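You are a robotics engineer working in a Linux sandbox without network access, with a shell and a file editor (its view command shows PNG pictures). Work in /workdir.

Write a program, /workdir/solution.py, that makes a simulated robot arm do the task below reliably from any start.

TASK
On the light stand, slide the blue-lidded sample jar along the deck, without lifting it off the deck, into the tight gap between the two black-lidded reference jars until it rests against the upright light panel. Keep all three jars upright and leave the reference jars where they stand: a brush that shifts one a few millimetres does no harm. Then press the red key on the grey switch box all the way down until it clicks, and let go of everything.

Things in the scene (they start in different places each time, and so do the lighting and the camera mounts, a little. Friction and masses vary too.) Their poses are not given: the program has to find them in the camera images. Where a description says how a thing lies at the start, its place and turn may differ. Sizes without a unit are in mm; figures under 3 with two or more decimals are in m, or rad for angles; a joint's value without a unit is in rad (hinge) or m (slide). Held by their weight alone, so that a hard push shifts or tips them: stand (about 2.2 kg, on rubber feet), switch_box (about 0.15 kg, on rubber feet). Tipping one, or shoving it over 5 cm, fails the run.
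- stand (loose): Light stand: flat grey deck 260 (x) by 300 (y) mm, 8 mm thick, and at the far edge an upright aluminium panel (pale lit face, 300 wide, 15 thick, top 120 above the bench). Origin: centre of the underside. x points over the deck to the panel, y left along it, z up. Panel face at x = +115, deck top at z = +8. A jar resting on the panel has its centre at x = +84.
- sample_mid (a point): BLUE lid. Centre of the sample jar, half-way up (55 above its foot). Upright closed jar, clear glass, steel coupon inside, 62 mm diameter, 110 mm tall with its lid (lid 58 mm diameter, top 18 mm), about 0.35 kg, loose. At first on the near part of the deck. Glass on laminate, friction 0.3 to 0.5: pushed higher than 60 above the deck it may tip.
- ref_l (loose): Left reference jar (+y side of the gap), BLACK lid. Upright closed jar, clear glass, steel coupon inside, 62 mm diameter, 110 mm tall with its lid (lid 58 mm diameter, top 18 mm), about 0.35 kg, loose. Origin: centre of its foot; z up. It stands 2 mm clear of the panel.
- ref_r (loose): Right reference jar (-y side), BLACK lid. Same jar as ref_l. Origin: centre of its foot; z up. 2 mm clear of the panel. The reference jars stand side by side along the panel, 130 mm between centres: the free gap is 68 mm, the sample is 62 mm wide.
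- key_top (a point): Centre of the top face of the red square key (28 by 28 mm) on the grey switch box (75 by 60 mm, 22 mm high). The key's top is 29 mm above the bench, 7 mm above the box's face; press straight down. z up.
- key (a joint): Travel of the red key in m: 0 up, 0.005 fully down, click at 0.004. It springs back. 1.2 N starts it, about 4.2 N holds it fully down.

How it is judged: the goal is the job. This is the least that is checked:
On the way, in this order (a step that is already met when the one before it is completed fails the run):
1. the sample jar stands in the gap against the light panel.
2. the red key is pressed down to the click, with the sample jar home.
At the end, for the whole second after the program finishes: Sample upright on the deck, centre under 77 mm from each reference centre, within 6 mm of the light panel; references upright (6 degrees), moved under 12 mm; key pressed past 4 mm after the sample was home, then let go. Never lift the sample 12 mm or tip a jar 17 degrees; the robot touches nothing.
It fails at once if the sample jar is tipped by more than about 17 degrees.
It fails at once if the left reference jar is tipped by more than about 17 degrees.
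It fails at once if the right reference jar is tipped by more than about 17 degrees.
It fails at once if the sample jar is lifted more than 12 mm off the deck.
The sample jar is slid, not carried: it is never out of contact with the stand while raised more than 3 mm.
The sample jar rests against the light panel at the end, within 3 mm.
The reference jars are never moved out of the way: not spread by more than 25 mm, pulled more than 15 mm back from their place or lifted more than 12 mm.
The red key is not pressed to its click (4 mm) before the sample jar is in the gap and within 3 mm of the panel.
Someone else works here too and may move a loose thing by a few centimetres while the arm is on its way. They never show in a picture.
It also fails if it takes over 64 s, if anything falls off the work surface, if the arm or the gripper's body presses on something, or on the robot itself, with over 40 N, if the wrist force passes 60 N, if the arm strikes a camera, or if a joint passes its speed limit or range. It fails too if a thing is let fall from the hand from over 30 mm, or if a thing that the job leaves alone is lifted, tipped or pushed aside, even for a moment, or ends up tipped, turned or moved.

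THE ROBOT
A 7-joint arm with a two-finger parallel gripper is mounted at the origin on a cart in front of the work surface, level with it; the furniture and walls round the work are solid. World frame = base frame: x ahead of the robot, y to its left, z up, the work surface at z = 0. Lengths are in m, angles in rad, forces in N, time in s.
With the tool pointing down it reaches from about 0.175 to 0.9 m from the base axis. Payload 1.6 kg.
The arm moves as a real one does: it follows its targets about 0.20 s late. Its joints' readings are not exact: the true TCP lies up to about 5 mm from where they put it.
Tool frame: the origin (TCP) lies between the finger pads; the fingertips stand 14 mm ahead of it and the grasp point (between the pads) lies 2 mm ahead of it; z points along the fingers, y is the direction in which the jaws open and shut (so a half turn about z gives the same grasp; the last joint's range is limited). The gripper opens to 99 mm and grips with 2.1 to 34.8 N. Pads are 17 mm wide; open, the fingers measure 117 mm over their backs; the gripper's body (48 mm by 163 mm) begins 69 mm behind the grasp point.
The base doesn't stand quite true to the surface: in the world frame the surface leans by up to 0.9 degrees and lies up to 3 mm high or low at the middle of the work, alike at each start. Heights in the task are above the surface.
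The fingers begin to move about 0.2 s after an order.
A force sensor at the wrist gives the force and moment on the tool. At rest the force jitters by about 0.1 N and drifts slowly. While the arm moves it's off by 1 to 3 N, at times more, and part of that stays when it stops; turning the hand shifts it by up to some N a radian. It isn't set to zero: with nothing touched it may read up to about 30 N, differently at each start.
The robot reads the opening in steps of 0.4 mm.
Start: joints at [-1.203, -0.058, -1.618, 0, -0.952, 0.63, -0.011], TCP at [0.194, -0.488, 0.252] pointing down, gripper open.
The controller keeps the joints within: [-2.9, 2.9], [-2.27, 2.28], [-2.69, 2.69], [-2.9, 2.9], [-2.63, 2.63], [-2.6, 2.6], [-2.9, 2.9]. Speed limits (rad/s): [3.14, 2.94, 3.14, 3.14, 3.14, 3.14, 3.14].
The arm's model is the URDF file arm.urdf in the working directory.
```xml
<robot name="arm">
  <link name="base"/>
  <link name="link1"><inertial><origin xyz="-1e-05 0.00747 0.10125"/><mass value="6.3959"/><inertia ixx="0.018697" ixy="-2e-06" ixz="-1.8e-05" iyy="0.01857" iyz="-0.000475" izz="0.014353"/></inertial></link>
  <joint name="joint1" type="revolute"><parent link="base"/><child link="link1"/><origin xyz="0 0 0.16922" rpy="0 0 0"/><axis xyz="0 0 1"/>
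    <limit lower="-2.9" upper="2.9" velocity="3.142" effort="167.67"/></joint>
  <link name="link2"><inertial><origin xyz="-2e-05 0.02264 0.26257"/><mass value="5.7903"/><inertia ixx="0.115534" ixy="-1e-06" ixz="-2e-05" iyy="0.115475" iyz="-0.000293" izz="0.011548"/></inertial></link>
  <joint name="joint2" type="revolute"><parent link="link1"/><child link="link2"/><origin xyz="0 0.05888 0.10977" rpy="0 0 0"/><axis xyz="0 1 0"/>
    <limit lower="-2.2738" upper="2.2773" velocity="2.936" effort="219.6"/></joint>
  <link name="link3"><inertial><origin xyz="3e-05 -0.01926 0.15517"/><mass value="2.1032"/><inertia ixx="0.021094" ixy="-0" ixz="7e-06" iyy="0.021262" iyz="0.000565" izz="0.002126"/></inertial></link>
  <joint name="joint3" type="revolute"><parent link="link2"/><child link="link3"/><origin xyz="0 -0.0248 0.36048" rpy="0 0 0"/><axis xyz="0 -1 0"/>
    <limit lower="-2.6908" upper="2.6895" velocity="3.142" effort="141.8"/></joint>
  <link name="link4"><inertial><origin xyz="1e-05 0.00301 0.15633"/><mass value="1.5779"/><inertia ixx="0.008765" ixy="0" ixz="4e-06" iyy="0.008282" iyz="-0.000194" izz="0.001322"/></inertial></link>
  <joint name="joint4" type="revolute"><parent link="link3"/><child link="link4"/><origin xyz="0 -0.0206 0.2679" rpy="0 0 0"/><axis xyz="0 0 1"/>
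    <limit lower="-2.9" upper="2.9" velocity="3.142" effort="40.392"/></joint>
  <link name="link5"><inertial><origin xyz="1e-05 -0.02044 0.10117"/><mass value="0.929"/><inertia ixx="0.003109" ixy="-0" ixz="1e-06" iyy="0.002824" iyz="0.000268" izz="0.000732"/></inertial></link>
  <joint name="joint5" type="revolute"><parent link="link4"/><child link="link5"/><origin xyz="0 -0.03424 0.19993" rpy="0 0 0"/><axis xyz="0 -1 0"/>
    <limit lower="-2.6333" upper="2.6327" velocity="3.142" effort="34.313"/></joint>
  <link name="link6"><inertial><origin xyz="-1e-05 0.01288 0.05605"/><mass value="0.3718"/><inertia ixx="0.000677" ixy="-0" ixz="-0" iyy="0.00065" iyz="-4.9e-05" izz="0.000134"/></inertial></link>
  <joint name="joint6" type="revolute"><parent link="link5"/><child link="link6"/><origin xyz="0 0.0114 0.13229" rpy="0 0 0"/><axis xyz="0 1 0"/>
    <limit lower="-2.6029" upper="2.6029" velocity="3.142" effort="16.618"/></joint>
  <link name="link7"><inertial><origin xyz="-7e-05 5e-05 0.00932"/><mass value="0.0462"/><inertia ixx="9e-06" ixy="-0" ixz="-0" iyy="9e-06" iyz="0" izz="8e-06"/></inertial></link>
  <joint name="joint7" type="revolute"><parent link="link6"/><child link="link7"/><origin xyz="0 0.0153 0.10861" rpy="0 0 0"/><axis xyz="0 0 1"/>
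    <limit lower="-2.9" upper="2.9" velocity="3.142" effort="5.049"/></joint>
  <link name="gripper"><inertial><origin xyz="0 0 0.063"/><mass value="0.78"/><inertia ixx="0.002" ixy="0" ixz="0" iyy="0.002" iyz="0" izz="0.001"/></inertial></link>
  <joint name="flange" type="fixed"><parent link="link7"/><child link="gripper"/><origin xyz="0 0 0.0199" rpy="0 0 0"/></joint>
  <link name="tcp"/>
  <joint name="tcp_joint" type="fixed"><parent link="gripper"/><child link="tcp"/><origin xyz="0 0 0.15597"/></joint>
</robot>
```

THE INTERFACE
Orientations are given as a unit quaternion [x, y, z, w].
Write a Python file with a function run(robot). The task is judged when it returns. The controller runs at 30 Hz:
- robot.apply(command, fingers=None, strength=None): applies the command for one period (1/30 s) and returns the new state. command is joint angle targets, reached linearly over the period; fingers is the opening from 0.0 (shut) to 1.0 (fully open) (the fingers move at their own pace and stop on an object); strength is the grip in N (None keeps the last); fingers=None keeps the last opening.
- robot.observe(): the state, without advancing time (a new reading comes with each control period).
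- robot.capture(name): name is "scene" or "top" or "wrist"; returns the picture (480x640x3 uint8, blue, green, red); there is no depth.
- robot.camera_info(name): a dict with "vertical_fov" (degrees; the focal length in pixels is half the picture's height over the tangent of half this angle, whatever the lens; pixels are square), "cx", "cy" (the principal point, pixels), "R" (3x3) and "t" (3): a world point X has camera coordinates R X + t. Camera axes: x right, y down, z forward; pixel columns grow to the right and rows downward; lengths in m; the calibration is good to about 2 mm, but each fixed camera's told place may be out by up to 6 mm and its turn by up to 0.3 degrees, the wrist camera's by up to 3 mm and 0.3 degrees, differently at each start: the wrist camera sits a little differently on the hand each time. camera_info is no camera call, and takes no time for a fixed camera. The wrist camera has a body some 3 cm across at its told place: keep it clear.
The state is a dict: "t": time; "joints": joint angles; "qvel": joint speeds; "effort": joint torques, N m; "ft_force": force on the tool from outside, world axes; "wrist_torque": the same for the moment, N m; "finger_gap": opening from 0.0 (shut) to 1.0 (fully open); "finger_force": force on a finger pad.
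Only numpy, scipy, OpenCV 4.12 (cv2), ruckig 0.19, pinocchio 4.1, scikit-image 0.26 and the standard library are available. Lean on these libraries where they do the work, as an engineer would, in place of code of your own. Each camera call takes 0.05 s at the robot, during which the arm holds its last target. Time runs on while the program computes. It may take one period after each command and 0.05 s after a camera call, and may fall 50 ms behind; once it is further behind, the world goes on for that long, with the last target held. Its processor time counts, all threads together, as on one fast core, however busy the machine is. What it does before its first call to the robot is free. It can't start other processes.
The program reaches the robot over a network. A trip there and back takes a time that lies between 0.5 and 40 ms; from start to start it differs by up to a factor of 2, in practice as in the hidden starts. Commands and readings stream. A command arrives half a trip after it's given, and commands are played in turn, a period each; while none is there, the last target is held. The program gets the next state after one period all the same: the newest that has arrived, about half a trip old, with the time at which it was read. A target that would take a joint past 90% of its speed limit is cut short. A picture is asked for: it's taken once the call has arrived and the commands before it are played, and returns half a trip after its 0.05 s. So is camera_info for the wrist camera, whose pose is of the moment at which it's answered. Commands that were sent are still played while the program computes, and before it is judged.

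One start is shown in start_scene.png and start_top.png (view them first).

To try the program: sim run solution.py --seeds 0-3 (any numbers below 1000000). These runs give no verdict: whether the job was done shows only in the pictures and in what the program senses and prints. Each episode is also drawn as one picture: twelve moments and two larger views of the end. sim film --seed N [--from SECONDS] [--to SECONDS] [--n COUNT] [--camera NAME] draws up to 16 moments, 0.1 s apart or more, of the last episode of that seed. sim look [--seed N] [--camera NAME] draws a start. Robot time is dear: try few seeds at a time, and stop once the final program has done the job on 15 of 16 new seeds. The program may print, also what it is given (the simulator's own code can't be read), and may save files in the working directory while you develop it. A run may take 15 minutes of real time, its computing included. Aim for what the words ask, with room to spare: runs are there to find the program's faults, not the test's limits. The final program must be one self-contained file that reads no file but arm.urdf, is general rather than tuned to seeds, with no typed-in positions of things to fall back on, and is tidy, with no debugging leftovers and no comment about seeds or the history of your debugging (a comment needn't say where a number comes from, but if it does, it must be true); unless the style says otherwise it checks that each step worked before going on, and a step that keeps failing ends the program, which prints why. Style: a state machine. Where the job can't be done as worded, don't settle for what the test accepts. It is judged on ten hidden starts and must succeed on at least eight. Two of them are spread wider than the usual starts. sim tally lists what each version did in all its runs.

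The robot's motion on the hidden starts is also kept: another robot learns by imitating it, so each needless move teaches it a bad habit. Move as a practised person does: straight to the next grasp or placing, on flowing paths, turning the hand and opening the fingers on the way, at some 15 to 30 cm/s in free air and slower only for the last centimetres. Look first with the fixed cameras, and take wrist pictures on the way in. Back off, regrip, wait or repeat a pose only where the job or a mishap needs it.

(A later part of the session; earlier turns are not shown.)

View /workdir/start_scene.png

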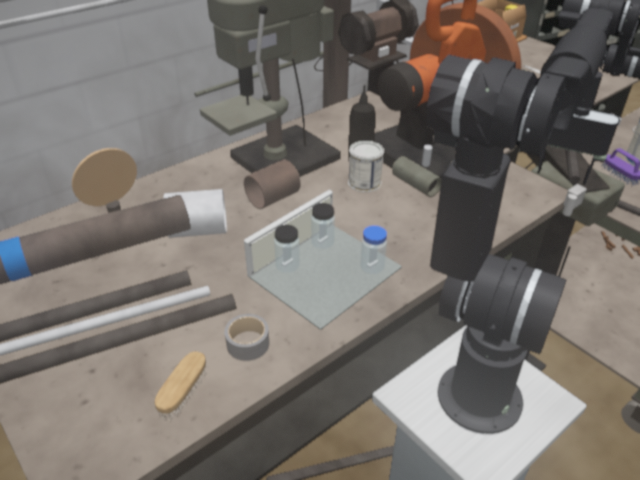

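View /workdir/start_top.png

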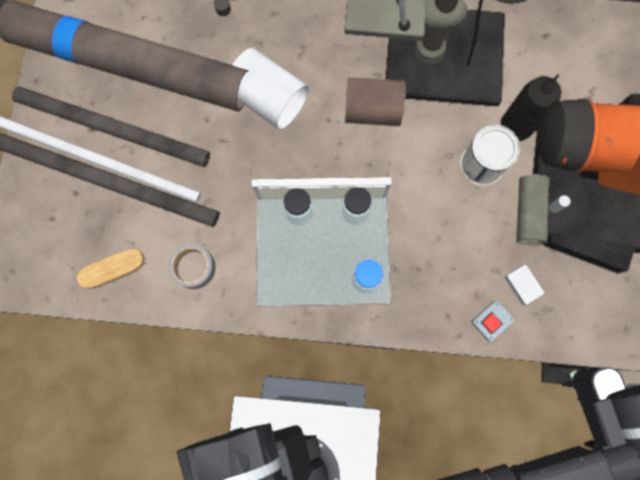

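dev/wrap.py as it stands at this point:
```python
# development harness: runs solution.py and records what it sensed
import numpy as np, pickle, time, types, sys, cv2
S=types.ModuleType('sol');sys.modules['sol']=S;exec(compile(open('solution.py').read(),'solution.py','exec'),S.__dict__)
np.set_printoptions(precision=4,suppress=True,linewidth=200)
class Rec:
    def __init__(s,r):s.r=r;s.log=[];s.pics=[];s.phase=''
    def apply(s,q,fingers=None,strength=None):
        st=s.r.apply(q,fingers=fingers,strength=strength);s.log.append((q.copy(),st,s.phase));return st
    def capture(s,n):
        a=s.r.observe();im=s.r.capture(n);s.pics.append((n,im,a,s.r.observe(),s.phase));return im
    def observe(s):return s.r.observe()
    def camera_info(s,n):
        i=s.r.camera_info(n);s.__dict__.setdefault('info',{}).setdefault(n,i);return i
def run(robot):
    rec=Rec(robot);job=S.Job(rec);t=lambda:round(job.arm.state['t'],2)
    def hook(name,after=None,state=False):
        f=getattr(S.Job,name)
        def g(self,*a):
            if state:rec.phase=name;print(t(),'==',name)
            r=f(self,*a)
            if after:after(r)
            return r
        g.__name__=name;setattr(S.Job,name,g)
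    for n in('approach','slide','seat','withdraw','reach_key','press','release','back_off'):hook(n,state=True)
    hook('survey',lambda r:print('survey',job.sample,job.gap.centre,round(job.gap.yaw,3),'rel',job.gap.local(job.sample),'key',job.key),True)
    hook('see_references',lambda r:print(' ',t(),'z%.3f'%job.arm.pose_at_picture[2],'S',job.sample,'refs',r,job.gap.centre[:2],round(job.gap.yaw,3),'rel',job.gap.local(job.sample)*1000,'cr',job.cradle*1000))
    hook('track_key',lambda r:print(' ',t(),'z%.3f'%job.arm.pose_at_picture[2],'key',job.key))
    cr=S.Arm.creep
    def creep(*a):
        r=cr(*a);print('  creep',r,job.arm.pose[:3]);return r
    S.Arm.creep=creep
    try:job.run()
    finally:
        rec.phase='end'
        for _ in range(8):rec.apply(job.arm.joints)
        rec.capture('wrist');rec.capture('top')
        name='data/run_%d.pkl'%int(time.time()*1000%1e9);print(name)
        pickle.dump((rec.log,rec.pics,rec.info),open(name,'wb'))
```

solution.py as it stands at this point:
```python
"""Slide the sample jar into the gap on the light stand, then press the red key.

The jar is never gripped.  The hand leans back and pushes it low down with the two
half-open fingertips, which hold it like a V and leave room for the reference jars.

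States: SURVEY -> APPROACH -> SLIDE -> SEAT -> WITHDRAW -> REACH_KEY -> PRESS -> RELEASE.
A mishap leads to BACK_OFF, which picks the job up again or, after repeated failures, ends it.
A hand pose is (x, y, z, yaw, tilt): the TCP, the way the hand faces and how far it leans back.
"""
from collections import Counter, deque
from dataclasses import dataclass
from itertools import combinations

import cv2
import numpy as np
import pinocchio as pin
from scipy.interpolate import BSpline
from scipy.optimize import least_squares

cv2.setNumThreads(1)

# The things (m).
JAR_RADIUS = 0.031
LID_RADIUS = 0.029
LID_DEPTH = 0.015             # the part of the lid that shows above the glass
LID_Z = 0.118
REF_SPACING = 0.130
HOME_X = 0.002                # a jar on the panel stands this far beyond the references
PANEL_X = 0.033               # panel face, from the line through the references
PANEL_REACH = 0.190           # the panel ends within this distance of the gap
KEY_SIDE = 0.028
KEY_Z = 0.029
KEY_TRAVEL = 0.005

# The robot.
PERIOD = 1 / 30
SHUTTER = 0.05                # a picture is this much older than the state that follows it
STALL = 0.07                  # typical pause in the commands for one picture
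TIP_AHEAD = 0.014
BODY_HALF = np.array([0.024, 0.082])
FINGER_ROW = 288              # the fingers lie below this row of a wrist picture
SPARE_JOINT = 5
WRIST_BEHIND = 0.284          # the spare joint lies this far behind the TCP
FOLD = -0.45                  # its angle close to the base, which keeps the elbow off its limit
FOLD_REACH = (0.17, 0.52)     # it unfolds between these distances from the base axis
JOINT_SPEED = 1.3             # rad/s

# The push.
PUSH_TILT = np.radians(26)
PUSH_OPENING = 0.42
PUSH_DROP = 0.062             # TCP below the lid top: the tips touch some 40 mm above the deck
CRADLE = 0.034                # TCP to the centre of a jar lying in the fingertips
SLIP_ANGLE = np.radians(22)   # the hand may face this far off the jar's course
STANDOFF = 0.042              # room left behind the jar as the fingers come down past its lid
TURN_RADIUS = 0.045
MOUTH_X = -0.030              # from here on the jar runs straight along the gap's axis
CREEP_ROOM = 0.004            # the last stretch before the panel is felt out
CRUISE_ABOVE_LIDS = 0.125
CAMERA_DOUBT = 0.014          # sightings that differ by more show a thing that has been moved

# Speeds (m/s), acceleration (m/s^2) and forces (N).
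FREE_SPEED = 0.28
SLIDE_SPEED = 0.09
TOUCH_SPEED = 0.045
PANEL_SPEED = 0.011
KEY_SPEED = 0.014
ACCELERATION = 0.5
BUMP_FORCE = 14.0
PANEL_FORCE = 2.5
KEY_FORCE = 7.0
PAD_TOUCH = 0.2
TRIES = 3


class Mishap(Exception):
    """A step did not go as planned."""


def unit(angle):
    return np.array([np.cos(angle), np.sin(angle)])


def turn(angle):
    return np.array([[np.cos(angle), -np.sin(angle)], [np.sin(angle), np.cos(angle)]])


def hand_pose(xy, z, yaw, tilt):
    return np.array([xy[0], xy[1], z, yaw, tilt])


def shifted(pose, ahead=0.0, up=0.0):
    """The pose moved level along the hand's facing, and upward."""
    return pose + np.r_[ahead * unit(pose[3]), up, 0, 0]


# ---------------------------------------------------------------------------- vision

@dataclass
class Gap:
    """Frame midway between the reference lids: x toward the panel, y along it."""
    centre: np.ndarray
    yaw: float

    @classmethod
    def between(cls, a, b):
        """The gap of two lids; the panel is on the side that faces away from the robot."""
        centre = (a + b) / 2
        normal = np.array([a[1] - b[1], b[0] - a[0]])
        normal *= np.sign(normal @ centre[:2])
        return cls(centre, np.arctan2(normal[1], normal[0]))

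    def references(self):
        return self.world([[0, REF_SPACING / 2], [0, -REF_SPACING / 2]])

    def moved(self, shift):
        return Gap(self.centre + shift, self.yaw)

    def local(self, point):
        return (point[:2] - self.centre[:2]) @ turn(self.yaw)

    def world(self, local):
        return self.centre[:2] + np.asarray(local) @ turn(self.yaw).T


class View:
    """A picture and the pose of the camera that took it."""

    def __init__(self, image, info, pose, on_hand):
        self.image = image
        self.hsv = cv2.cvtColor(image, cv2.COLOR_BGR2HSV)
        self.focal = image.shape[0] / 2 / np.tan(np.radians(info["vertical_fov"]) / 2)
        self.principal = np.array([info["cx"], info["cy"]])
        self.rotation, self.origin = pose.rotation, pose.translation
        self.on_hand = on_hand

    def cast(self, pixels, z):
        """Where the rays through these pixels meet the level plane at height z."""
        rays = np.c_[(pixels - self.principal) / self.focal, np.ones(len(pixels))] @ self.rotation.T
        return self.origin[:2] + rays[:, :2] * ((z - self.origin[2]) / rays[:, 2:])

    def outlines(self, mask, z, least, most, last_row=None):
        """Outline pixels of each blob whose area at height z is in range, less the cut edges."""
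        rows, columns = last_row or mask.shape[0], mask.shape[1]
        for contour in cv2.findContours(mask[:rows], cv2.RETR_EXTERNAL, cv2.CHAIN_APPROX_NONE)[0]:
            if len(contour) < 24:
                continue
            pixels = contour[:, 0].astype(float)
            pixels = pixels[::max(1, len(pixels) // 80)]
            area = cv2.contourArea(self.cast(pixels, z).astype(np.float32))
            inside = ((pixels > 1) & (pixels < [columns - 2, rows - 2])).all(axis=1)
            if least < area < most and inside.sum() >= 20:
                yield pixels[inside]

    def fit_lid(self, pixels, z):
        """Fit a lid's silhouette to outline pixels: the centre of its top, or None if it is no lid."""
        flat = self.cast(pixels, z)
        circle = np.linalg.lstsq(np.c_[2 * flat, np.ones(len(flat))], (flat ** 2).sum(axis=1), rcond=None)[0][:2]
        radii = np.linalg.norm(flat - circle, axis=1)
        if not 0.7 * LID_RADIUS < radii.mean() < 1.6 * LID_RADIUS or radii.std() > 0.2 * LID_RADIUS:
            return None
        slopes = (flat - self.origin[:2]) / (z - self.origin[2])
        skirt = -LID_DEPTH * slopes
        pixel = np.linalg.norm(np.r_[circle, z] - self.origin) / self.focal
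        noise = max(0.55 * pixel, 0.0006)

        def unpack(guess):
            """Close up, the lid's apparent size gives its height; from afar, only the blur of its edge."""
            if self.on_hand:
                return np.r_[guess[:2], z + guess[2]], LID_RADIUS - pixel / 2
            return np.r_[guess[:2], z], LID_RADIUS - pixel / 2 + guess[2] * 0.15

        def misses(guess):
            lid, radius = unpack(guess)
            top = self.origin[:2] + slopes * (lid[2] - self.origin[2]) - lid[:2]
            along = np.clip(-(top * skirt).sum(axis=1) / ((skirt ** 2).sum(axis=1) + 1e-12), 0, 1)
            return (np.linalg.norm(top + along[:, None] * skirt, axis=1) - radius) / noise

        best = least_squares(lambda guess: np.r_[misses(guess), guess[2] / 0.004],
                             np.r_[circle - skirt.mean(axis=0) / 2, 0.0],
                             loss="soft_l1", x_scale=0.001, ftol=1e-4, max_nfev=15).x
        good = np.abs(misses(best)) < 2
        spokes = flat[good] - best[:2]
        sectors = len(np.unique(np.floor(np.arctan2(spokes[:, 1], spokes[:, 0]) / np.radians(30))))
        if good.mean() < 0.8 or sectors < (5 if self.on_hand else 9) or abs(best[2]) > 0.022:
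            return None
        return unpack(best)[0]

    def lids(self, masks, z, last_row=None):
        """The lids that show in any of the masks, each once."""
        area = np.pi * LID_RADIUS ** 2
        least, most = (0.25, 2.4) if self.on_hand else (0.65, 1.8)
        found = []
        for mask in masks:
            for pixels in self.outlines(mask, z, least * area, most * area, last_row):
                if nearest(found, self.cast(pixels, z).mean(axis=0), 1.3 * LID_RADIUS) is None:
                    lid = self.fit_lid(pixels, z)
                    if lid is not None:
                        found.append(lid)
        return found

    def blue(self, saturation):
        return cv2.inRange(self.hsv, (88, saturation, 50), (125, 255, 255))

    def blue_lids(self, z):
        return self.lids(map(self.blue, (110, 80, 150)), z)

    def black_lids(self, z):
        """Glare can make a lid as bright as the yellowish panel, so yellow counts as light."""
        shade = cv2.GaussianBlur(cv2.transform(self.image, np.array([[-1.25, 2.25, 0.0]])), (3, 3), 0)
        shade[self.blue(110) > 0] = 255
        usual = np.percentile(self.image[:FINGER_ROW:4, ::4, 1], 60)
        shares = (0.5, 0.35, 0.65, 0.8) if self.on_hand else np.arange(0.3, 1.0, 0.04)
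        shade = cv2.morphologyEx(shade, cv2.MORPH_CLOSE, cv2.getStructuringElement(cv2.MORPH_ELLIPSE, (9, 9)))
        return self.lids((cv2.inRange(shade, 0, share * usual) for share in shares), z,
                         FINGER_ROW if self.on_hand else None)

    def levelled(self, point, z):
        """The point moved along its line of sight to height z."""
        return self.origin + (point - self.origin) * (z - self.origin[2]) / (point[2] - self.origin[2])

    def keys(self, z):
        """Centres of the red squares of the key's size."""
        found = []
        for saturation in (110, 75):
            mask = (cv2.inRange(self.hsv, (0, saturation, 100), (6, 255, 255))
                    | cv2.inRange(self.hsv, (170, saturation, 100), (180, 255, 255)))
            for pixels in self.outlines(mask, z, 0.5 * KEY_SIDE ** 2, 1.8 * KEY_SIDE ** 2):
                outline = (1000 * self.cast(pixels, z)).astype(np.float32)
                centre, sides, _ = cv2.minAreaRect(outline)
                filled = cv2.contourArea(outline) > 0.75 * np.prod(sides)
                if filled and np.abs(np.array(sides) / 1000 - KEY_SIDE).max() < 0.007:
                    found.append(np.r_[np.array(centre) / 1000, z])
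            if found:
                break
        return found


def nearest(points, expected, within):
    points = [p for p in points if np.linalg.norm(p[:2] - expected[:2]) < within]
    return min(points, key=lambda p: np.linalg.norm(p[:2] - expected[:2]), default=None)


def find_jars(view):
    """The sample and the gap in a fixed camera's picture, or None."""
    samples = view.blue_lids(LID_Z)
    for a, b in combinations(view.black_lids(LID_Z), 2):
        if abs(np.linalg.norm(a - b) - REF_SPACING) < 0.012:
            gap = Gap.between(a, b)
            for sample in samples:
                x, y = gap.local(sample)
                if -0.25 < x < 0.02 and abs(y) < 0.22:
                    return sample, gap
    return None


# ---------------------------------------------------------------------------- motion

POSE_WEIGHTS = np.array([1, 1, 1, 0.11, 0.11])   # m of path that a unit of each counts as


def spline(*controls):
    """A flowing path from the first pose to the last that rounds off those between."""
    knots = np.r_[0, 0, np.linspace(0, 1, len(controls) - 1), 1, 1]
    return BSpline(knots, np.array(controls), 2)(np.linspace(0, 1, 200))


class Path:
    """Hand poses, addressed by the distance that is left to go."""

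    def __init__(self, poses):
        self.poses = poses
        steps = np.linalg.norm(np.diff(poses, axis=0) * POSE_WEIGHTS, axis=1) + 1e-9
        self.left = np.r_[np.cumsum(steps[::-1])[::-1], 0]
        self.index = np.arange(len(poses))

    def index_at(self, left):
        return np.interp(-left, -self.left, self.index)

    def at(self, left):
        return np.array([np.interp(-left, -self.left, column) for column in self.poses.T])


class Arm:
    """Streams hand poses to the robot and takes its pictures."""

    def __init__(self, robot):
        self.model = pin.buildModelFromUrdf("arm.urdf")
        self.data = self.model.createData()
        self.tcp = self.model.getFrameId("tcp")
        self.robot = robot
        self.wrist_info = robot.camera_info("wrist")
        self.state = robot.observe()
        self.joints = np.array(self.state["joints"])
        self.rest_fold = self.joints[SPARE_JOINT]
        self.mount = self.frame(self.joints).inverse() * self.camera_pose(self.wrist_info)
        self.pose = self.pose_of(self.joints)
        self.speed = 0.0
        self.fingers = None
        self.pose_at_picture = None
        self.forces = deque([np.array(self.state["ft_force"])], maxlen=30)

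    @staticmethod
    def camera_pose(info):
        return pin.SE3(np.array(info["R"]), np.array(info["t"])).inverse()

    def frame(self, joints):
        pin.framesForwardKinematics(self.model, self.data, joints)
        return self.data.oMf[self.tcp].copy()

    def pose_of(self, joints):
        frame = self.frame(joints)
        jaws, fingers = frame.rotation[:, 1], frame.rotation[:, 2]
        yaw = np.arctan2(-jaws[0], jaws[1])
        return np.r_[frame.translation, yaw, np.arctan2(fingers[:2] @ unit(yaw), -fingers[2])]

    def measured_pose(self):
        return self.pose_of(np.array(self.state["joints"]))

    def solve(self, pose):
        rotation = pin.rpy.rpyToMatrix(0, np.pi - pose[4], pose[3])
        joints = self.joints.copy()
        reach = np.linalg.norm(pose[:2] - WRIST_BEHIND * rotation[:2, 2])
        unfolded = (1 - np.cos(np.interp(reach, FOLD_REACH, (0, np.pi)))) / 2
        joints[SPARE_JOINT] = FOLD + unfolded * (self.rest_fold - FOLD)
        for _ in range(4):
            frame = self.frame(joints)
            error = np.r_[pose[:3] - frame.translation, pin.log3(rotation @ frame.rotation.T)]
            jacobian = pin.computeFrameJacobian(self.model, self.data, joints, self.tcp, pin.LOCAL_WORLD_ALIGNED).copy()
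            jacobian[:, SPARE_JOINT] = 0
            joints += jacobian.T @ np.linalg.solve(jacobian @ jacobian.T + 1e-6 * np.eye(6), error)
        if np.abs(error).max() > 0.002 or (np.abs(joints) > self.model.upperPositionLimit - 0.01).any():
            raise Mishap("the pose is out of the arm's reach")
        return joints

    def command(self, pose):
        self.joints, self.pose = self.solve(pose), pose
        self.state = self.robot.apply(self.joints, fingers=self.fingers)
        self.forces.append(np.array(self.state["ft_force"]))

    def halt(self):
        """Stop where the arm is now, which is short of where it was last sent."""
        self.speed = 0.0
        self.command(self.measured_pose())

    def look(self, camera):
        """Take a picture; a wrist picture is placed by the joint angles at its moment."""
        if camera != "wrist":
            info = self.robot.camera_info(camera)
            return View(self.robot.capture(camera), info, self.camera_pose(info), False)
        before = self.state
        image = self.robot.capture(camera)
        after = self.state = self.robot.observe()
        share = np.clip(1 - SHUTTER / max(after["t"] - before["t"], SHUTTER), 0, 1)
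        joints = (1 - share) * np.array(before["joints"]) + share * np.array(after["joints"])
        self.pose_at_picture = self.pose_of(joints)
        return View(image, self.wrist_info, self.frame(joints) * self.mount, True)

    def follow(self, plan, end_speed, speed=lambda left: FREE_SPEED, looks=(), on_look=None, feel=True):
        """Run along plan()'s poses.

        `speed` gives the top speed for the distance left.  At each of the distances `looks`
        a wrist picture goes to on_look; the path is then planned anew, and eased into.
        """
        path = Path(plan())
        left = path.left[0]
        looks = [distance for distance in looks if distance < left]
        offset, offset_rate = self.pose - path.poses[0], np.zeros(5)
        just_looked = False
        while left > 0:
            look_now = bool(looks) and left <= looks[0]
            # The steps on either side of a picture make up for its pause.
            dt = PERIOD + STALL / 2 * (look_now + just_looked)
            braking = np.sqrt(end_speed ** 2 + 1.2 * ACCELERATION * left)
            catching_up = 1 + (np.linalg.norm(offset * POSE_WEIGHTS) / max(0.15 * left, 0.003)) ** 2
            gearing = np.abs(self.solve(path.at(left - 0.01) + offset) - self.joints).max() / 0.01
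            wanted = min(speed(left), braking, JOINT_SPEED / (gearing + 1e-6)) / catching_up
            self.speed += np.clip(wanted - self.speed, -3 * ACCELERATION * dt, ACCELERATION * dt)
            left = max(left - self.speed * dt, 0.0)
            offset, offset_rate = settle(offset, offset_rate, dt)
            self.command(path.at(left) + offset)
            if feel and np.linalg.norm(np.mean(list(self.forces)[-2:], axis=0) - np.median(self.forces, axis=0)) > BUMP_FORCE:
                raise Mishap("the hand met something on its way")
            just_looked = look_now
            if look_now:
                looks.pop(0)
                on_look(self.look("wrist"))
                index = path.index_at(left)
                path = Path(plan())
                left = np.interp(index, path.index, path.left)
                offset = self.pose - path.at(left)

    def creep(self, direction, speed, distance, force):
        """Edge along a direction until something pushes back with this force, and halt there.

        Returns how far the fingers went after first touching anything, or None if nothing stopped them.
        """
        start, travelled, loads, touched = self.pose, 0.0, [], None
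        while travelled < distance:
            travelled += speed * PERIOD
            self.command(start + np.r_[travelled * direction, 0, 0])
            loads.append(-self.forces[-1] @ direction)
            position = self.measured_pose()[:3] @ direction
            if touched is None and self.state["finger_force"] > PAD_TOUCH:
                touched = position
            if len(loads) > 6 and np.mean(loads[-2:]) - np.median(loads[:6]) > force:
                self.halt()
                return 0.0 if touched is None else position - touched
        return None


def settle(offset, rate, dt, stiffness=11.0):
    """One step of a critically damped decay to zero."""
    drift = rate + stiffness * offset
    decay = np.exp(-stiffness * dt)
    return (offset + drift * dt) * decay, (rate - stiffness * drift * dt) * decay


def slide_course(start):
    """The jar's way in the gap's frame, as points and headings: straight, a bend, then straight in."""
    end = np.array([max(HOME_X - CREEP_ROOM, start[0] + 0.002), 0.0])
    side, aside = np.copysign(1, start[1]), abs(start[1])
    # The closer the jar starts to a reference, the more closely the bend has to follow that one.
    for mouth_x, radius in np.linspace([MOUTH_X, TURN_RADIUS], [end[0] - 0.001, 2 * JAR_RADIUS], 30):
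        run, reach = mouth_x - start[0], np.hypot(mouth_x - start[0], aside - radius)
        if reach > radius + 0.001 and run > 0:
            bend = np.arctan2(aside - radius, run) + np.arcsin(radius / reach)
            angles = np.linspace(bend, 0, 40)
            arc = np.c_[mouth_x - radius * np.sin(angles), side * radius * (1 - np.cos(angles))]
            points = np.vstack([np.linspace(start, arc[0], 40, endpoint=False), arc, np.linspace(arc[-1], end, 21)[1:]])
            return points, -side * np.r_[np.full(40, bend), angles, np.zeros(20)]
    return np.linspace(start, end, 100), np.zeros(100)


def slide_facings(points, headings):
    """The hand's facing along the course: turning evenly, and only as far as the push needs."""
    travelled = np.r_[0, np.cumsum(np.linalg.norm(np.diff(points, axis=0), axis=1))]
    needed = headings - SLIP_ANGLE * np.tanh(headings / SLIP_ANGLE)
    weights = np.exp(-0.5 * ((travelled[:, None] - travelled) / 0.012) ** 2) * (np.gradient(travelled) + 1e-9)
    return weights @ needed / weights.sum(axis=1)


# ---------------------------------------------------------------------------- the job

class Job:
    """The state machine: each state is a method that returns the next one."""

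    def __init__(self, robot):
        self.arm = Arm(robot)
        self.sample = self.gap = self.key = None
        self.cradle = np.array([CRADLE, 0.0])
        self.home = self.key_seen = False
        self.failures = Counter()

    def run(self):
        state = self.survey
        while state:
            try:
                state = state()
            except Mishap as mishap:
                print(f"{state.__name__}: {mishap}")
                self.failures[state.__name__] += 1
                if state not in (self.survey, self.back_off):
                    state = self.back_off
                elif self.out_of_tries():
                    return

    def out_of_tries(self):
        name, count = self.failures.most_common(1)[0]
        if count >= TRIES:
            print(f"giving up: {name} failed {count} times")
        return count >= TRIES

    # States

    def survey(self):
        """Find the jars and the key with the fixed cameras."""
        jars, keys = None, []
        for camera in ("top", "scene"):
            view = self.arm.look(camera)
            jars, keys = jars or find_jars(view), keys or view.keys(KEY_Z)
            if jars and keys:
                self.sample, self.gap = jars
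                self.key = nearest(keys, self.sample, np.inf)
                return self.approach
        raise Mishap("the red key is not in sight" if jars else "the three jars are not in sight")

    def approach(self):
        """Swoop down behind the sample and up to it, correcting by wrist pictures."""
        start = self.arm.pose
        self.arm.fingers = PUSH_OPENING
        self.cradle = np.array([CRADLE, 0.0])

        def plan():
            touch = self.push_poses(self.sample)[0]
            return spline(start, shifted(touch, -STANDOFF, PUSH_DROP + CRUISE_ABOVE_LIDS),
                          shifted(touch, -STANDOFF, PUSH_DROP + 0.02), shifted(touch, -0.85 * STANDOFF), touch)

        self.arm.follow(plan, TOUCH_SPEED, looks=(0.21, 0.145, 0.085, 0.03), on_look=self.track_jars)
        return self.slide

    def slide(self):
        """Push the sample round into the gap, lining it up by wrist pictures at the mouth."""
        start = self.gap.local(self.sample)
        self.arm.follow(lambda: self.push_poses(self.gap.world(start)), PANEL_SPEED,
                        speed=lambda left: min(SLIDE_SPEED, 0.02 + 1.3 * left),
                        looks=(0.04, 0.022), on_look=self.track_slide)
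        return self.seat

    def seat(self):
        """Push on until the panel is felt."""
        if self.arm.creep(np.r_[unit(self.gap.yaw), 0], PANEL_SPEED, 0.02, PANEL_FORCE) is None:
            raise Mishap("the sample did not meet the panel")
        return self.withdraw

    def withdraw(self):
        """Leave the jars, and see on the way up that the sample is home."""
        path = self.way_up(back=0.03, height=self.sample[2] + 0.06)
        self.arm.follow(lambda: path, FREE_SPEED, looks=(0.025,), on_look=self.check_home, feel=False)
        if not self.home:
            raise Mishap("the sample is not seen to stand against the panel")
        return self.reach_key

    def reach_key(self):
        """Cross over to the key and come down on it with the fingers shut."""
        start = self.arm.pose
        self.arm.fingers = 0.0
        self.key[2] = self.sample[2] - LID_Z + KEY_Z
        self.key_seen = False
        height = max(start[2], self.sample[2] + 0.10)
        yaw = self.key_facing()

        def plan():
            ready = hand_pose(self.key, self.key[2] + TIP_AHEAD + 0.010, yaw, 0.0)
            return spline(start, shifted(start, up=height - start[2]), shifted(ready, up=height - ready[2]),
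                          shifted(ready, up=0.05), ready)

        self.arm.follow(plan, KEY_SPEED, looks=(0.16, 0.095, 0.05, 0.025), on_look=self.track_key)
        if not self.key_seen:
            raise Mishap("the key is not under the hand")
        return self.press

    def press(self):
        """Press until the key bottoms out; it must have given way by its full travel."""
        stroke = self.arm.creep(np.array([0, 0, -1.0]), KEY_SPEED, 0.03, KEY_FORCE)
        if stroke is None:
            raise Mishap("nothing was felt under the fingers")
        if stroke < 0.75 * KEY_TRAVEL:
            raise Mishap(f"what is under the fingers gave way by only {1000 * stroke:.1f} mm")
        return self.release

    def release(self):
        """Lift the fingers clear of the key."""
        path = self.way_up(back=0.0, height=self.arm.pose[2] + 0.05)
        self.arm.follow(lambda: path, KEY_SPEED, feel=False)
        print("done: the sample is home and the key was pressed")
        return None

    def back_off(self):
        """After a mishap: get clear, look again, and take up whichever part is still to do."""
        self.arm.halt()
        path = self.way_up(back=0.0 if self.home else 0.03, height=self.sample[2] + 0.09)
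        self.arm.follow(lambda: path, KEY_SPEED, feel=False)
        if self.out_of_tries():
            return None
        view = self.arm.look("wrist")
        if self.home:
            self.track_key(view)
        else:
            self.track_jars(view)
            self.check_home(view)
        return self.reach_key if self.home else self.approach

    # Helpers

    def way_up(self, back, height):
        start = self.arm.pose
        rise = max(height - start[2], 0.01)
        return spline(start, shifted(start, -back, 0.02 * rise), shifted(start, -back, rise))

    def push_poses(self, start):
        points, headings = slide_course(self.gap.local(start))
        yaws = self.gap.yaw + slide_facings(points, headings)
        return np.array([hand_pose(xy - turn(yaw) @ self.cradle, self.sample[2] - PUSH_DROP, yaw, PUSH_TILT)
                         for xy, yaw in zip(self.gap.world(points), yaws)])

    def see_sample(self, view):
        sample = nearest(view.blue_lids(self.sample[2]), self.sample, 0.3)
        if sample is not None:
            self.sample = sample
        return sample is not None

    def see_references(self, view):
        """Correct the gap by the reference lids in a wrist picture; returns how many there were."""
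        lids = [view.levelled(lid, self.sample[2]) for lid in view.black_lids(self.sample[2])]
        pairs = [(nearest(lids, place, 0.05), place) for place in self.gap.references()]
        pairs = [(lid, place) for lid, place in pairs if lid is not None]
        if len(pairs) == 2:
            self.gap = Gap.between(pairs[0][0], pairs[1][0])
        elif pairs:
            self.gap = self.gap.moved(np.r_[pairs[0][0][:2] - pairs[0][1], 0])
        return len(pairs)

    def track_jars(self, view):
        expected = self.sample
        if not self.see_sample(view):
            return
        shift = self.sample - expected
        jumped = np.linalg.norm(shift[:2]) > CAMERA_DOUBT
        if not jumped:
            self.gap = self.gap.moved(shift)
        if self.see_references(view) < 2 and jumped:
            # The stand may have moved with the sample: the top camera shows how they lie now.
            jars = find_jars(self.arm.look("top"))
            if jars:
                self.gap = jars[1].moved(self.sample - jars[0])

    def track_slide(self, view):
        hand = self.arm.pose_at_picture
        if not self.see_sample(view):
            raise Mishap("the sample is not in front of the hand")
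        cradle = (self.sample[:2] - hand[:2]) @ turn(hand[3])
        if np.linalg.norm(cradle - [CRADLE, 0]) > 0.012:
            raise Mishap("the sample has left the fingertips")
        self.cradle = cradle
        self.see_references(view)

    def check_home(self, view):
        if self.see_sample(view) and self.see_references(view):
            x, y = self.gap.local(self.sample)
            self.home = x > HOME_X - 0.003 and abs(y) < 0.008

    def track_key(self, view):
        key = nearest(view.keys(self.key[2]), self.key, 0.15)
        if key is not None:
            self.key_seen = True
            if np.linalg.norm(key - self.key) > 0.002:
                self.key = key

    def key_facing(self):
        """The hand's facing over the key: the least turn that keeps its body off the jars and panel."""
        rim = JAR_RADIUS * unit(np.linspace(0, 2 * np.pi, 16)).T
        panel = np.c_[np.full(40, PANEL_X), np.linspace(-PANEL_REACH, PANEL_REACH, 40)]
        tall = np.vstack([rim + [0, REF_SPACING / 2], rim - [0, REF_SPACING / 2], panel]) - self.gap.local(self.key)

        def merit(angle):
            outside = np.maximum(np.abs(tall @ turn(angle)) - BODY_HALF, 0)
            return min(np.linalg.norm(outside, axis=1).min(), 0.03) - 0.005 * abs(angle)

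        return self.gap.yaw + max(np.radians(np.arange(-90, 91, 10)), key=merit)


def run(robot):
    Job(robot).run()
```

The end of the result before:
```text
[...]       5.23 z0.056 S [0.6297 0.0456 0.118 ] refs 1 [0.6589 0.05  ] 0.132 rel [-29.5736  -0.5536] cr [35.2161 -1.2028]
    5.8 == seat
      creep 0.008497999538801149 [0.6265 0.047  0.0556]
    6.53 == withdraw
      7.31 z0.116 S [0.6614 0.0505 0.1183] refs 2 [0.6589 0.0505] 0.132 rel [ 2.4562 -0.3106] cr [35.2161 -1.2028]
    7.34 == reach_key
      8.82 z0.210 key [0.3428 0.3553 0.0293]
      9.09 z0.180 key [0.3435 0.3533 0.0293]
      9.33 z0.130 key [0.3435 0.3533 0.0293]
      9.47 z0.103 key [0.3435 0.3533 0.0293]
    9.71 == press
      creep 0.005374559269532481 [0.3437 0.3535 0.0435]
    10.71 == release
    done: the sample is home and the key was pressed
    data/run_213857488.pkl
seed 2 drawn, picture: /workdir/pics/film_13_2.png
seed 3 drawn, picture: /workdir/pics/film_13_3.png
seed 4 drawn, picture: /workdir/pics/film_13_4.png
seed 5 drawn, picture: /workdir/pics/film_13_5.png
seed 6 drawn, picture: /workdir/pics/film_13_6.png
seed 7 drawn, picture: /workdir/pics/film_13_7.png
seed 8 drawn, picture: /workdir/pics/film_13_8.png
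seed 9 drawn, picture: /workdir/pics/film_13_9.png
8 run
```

```bash
cd /workdir; cat > dev/diff.py <<'E'
import sys,glob,pickle,cv2,numpy as np
o=[]
for f in sys.argv[1:]:
    log,pics,info=pickle.load(open(f,'rb'));a=pics[0][1];b=pics[-1][1]
    g=lambda x:cv2.cvtColor(x,cv2.COLOR_BGR2GRAY)
    o.append(np.dstack([g(a),g(a),g(b)])[60:380,60:580])
o+=[o[0]*0]*(-len(o)%3)
cv2.imwrite('/tmp/m2.png',np.vstack([np.hstack(o[i:i+3]) for i in range(0,len(o),3)]))
E
python3 dev/diff.py data/run_*.pkl; python3 dev/show.py data/run_213841090.pkl
```

View /tmp/m2.png

View /tmp/p.png

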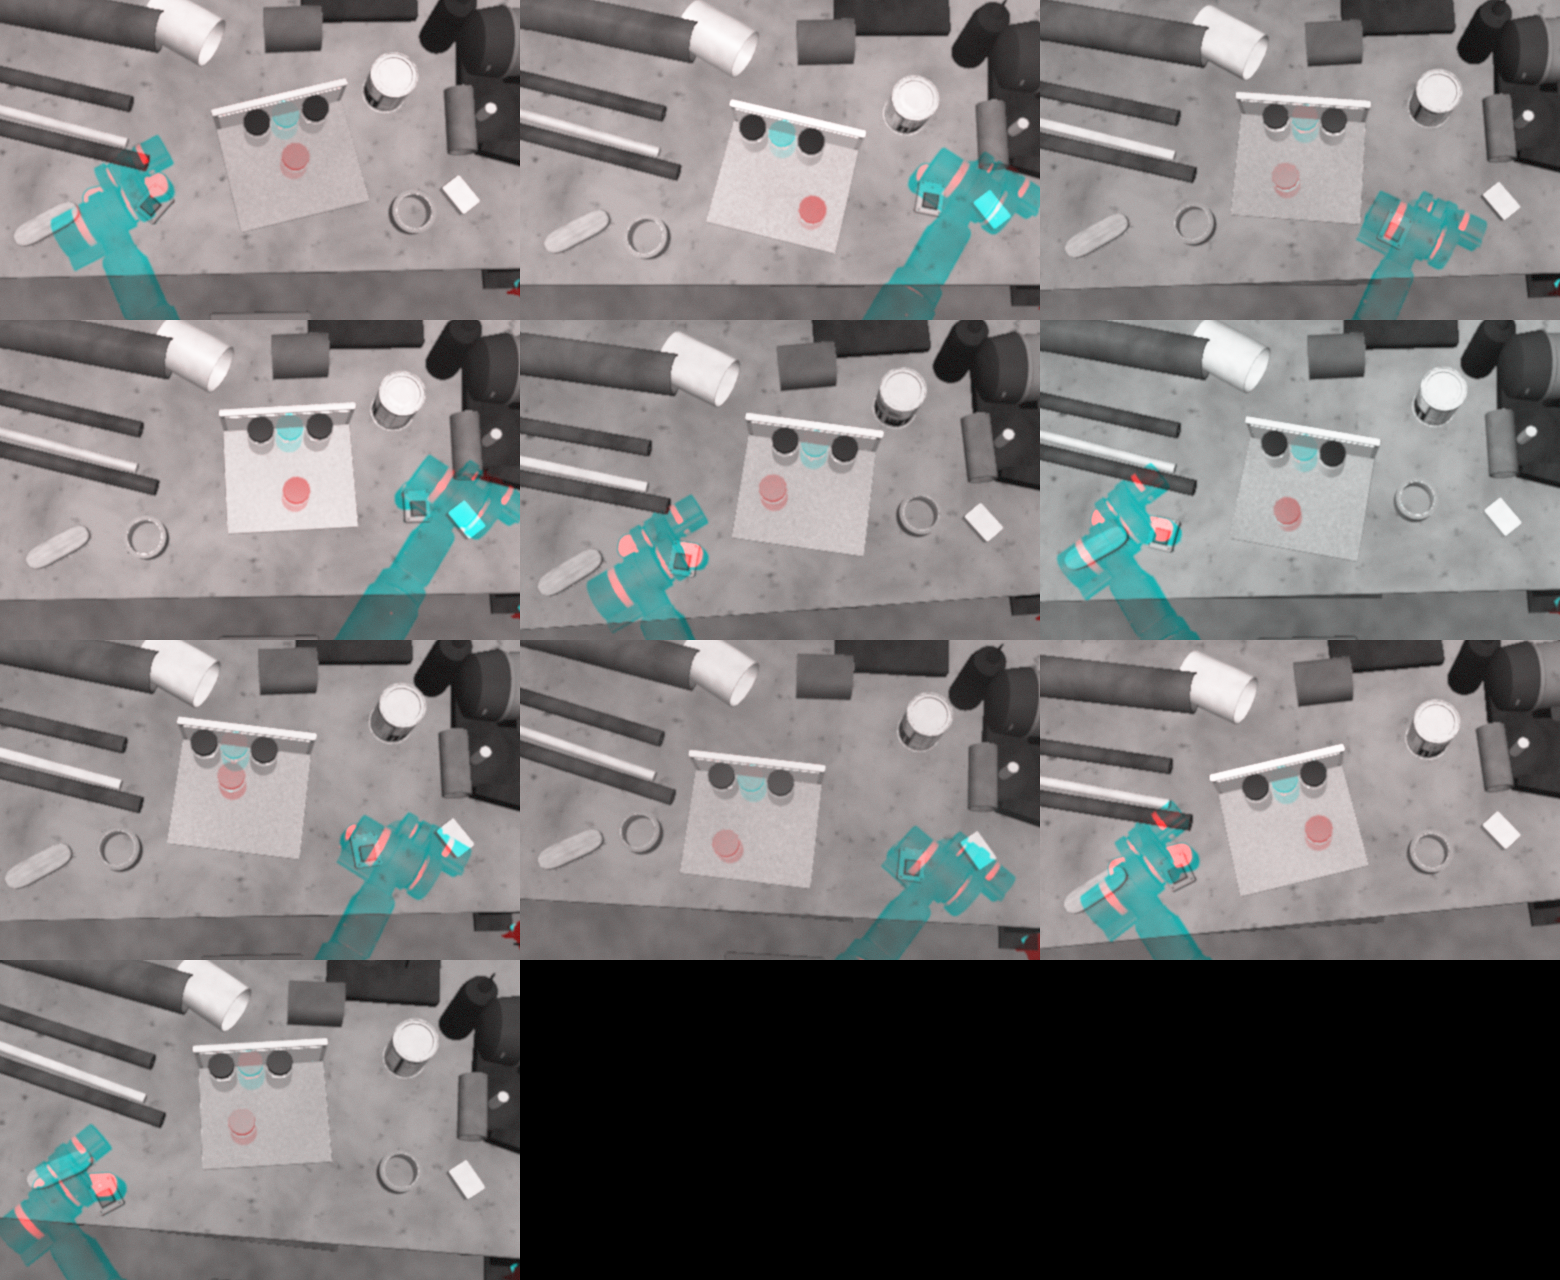

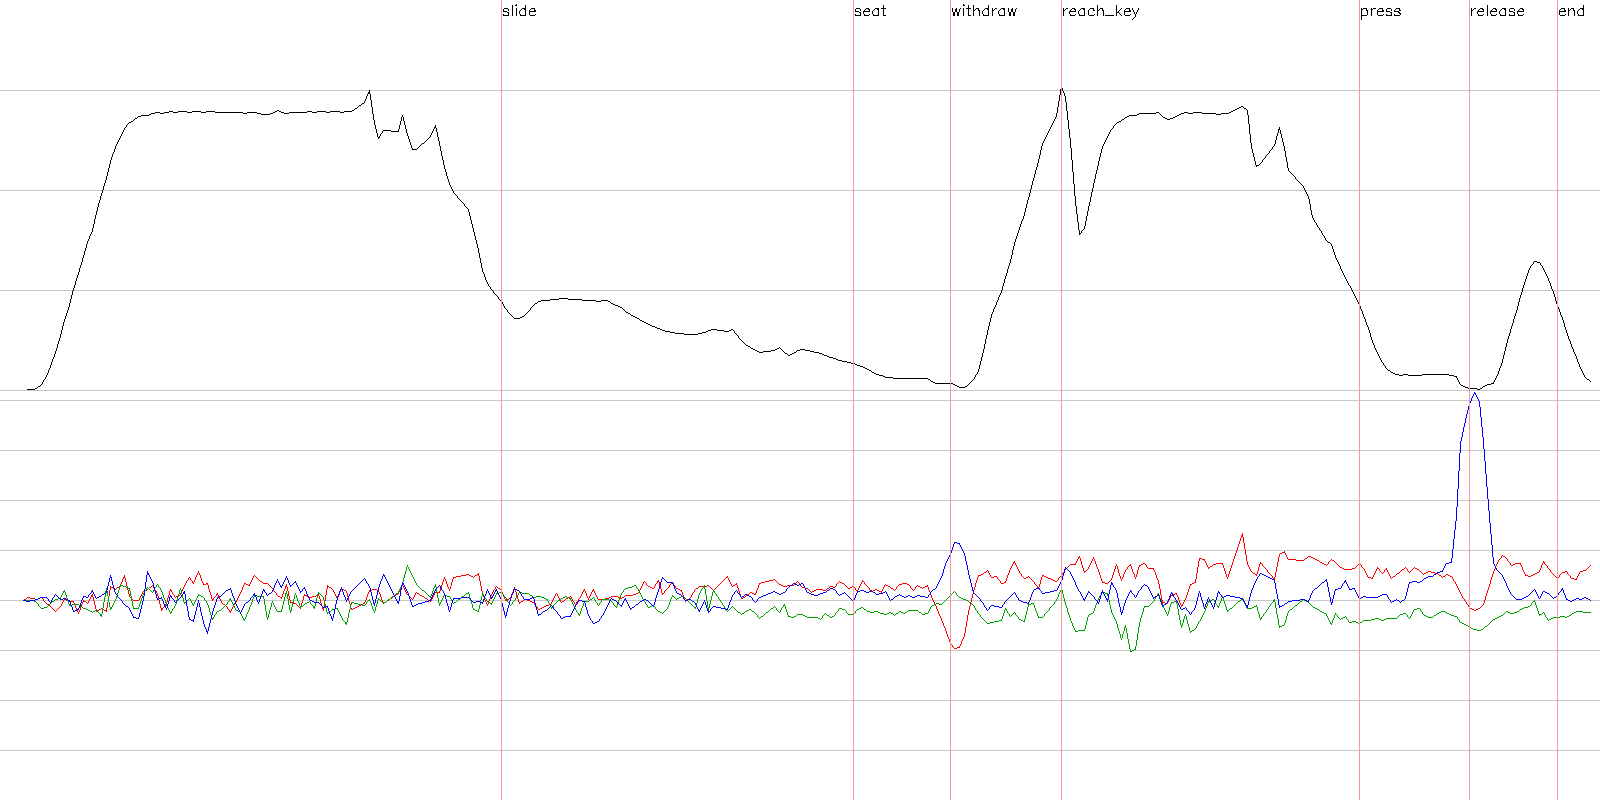

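```bash
cd /workdir; python3 - <<'E'
s=open('solution.py').read()
s=s.replace("self.arm.follow(lambda: path, FREE_SPEED, looks=(0.025,)","self.arm.follow(lambda: path, 0.7 * FREE_SPEED, looks=(0.025,)")
open('solution.py','w').write(s)
w=open('dev/wrap.py').read()
inj='''
    n={'approach':0,'reach_key':0,'home':0}
    look=S.Arm.look
    def lk(a,c):
        if c=='wrist' and rec.phase in n:n[rec.phase]+=1
        if c!='wrist':print('  fixed picture',c)
        return look(a,c)
    S.Arm.look=lk
    def fake(name,off,phase,until):
        f=getattr(S.View,name)
        setattr(S.View,name,lambda v,z:[p+np.r_[off,0]*(n[phase]<until) for p in f(v,z)])
    fj=S.find_jars
    def fjj(v):
        r=fj(v);print('  find_jars',r);return r
    S.find_jars=fjj
    %s
    try:job.run()'''
sc={'A':"fake('blue_lids',[.03,.02],'approach',3);fake('keys',[.02,-.028],'reach_key',4)",
'B':"fake('blue_lids',[.015,-.032],'approach',4);fake('black_lids',[.015,-.032],'approach',4);fake('keys',[.0,.024],'reach_key',5)",
'C':"""fake('blue_lids',[-.02,.03],'approach',2);fake('keys',[-.03,-.02],'reach_key',2)
    ch=S.Job.check_home
    def c2(j,v):
        ch(j,v);n['home']+=1
        if n['home']<=2:j.home=False
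    S.Job.check_home=c2"""}
for k,v in sc.items():open(f'dev/inj{k}.py','w').write(w.replace('\n    try:job.run()',inj%v))
E
sim run dev/injA.py --seeds 28; sim run dev/injB.py --seeds 30;  sim run dev/injC.py --seeds 52
```

```text
seed 28: ran (15.84 s, 0.11 s of it while the program computed)
  peaks (forces smoothed over 0.04 s; joint_speed as a share of its limit): {'wrist_N': 20.4, 'joint_speed': 0.42}
  printed:
    0.01 == survey
      fixed picture top
      find_jars (array([ 0.5566, -0.0687,  0.118 ]), Gap(centre=array([ 0.6363, -0.0301,  0.118 ]), yaw=np.float64(-0.23173079972577534)))
    survey [ 0.5566 -0.0687  0.118 ] [ 0.6363 -0.0301  0.118 ] -0.232 rel [-0.0687 -0.0559] key [0.3558 0.2555 0.029 ]
    0.01 == approach
      2.24 z0.226 S [ 0.5604 -0.0694  0.1155] refs 1 [ 0.6414 -0.0324] -0.232 rel [-70.325  -54.6312] cr [34.  0.]
      2.48 z0.207 S [ 0.5587 -0.0701  0.1146] refs 2 [ 0.6404 -0.0326] -0.241 rel [-70.4506 -55.9493] cr [34.  0.]
      2.72 z0.154 S [ 0.5284 -0.0898  0.1162] refs 1 [ 0.6398 -0.0327] -0.241 rel [-94.5699 -82.0907] cr [34.  0.]
      fixed picture top
      find_jars (array([ 0.5265, -0.0888,  0.118 ]), Gap(centre=array([ 0.6363, -0.0302,  0.118 ]), yaw=np.float64(-0.23220235081205526)))
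      3.38 z0.080 S [ 0.529  -0.0904  0.1173] refs 0 [ 0.6389 -0.0318] -0.232 rel [-93.3918 -82.3461] cr [34.  0.]
    3.61 == slide
      5.52 z0.055 S [ 0.5956 -0.023   0.1169] refs 1 [ 0.6397 -0.0334] -0.232 rel [-45.3101   0.0012] cr [37.1052  1.4555]
      5.85 z0.055 S [ 0.611  -0.0236  0.1167] refs 2 [ 0.6407 -0.0334] -0.243 rel [-31.1737   2.3047] cr [37.1041  1.773 ]
    6.45 == seat
      creep 0.008327835853420007 [ 0.6065 -0.027   0.0543]
    7.15 == withdraw
      7.92 z0.117 S [ 0.643  -0.0342  0.1158] refs 2 [ 0.641  -0.0333] -0.24 rel [ 2.1612 -0.458 ] cr [37.1041  1.773 ]
    7.96 == reach_key
      9.29 z0.209 key [0.3558 0.2555 0.0268]
      9.57 z0.175 key [0.3558 0.2555 0.0268]
      9.77 z0.129 key [0.3558 0.2555 0.0268]
      9.91 z0.102 key [0.3558 0.2555 0.0268]
    reach_key: the key is not under the hand
    10.14 == back_off
      11.38 z0.195 key [0.3382 0.2813 0.0268]
    11.38 == reach_key
      11.82 z0.213 key [0.3382 0.2813 0.0268]
      12.05 z0.184 key [0.3382 0.2813 0.0268]
      12.29 z0.126 key [0.3382 0.2813 0.0268]
      12.43 z0.099 key [0.3382 0.2813 0.0268]
    12.66 == press
      creep 0.005177933400927703 [0.3384 0.2818 0.0432]
    13.49 == release
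    done: the sample is home and the key was pressed
    data/run_213909674.pkl
seed 28 drawn, picture: /workdir/pics/film_14_28.png
1 run
seed 30: ran (17.77 s, 0.07 s of it while the program computed)
  peaks (forces smoothed over 0.04 s; joint_speed as a share of its limit): {'wrist_N': 18.62, 'joint_speed': 0.41}
  printed:
    0.02 == survey
      fixed picture top
      find_jars (array([ 0.4755, -0.1653,  0.118 ]), Gap(centre=array([ 0.5789, -0.0542,  0.118 ]), yaw=np.float64(0.04657189113412053)))
    survey [ 0.4755 -0.1653  0.118 ] [ 0.5789 -0.0542  0.118 ] 0.047 rel [-0.1085 -0.1062] key [0.444  0.3481 0.029 ]
    0.02 == approach
      1.91 z0.228 S [ 0.4841 -0.1508  0.1095] refs 0 [ 0.5789 -0.0542] 0.047 rel [-99.1614 -92.0572] cr [34.  0.]
      fixed picture top
      find_jars (array([ 0.4755, -0.1652,  0.118 ]), Gap(centre=array([ 0.5789, -0.0542,  0.118 ]), yaw=np.float64(0.04519122846796182)))
      2.27 z0.202 S [ 0.4827 -0.1568  0.1117] refs 1 [ 0.5886 -0.0458] 0.045 rel [-110.8242 -106.1069] cr [34.  0.]
      2.52 z0.148 S [ 0.482  -0.159   0.1131] refs 1 [ 0.5864 -0.0492] 0.045 rel [-109.2235 -105.0411] cr [34.  0.]
      2.87 z0.079 S [ 0.4674 -0.1277  0.1158] refs 0 [ 0.5864 -0.0492] 0.045 rel [-122.3981  -73.0383] cr [34.  0.]
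      fixed picture top
      find_jars (array([ 0.4603, -0.1332,  0.118 ]), Gap(centre=array([ 0.5638, -0.0222,  0.118 ]), yaw=np.float64(0.04725849369828756)))
    3.51 == slide
      5.62 z0.054 S [ 0.5245 -0.0222  0.1165] refs 1 [ 0.5694 -0.0169] 0.047 rel [-45.1268  -3.0816] cr [34.6222 -0.2643]
      5.93 z0.054 S [ 0.5382 -0.0174  0.1164] refs 1 [ 0.5697 -0.0167] 0.047 rel [-31.4822   0.8166] cr [34.5702 -0.1686]
    6.5 == seat
      creep 0.009971002215185765 [ 0.5383 -0.018   0.054 ]
    7.3 == withdraw
      8.08 z0.114 S [ 0.5729 -0.0161  0.1181] refs 2 [ 0.5702 -0.0159] 0.039 rel [ 2.6163 -0.2712] cr [34.5702 -0.1686]
    8.12 == reach_key
      9.56 z0.210 key [0.4488 0.3571 0.0291]
      9.84 z0.174 key [0.4488 0.3571 0.0291]
      10.05 z0.132 key [0.4488 0.3571 0.0291]
      10.23 z0.100 key [0.4488 0.3571 0.0291]
    10.43 == press
      creep 0.0001306120816027545 [0.4488 0.3571 0.0403]
    press: what is under the fingers gave way by only 0.1 mm
    11.63 == back_off
      12.98 z0.197 key [0.4488 0.3571 0.0291]
    12.98 == reach_key
      13.3 z0.210 key [0.4482 0.3332 0.0291]
      13.68 z0.175 key [0.4482 0.3332 0.0291]
      13.9 z0.133 key [0.4482 0.3332 0.0291]
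      14.08 z0.099 key [0.4482 0.3332 0.0291]
    14.28 == press
      creep 0.005178078532328045 [0.4484 0.3335 0.042 ]
    15.38 == release
    done: the sample is home and the key was pressed
    data/run_213930906.pkl
seed 30 drawn, picture: /workdir/pics/film_15_30.png
1 run
seed 52: ran (17.52 s, 0.15 s of it while the program computed)
  peaks (forces smoothed over 0.04 s; joint_speed as a share of its limit): {'wrist_N': 23.89, 'joint_speed': 0.47}
  printed:
    0.02 == survey
      fixed picture top
      find_jars (array([ 0.4806, -0.0822,  0.118 ]), Gap(centre=array([ 0.6743, -0.0252,  0.118 ]), yaw=np.float64(-0.24255952659526506)))
    survey [ 0.4806 -0.0822  0.118 ] [ 0.6743 -0.0252  0.118 ] -0.243 rel [-0.1743 -0.1018] key [ 0.5221 -0.3037  0.029 ]
    0.02 == approach
      2.11 z0.227 S [ 0.4783 -0.0716  0.1128] refs 0 [ 0.672  -0.0146] -0.243 rel [-174.3292 -101.7874] cr [34.  0.]
      2.38 z0.202 S [ 0.4971 -0.1028  0.1115] refs 0 [ 0.672  -0.0146] -0.243 rel [-148.5912 -127.5898] cr [34.  0.]
      fixed picture top
      find_jars (array([ 0.5006, -0.1122,  0.118 ]), Gap(centre=array([ 0.6743, -0.0252,  0.118 ]), yaw=np.float64(-0.24280346117177612)))
      2.93 z0.129 S [ 0.4974 -0.1025  0.1138] refs 0 [ 0.6711 -0.0155] -0.243 rel [-147.6929 -126.1316] cr [34.  0.]
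      3.27 z0.083 S [ 0.4977 -0.1027  0.1147] refs 0 [ 0.6714 -0.0158] -0.243 rel [-147.6929 -126.1316] cr [34.  0.]
    3.48 == slide
      5.85 z0.053 S [ 0.6263 -0.008   0.1137] refs 1 [ 0.6708 -0.0148] -0.243 rel [-44.8308  -4.04  ] cr [35.0724  0.3866]
      6.17 z0.053 S [ 0.6421 -0.0078  0.1134] refs 2 [ 0.6723 -0.0148] -0.258 rel [-30.9017  -0.9863] cr [35.0592  0.5498]
    6.8 == seat
      creep 0.00820258815493291 [ 0.6403 -0.0071  0.0512]
    7.47 == withdraw
      8.24 z0.111 S [ 0.674  -0.0151  0.1122] refs 2 [ 0.6721 -0.0143] -0.253 rel [ 2.0609 -0.2927] cr [35.0592  0.5498]
    withdraw: the sample is not seen to stand against the panel
    8.28 == back_off
      9.25 z0.192 S [ 0.674  -0.0147  0.1104] refs 2 [ 0.672 -0.014] -0.252 rel [ 2.1609 -0.1594] cr [35.0592  0.5498]
      9.25 z0.192 S [ 0.674  -0.0147  0.1104] refs 2 [ 0.672 -0.014] -0.252 rel [ 2.1609 -0.1595] cr [35.0592  0.5498]
    9.25 == approach
      9.82 z0.201 S [ 0.6737 -0.0145  0.1097] refs 2 [ 0.6717 -0.0139] -0.253 rel [ 2.0599 -0.1135] cr [34.  0.]
      10.07 z0.144 S [ 0.6741 -0.015   0.109 ] refs 2 [ 0.6721 -0.0143] -0.253 rel [ 2.0991 -0.2313] cr [34.  0.]
      10.35 z0.083 S [ 0.6741 -0.0154  0.1125] refs 2 [ 0.6722 -0.0147] -0.253 rel [ 2.0053 -0.2468] cr [34.  0.]
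    10.65 == slide
    10.75 == seat
      creep 0.002317124400153747 [ 0.6411 -0.0072  0.0501]
    11.02 == withdraw
      11.79 z0.110 S [ 0.674  -0.0152  0.1121] refs 2 [ 0.6721 -0.0143] -0.252 rel [ 2.0136 -0.4566] cr [34.  0.]
    11.82 == reach_key
      13.07 z0.206 key [ 0.519  -0.2932  0.0231]
      13.35 z0.169 key [ 0.5494 -0.2734  0.0231]
      13.76 z0.112 key [ 0.5494 -0.2734  0.0231]
      13.97 z0.091 key [ 0.5494 -0.2734  0.0231]
    14.2 == press
      creep 0.005269473068896996 [ 0.5496 -0.2736  0.038 ]
    15.17 == release
    done: the sample is home and the key was pressed
    data/run_213948582.pkl
seed 52 drawn, picture: /workdir/pics/film_16_52.png
1 run
```

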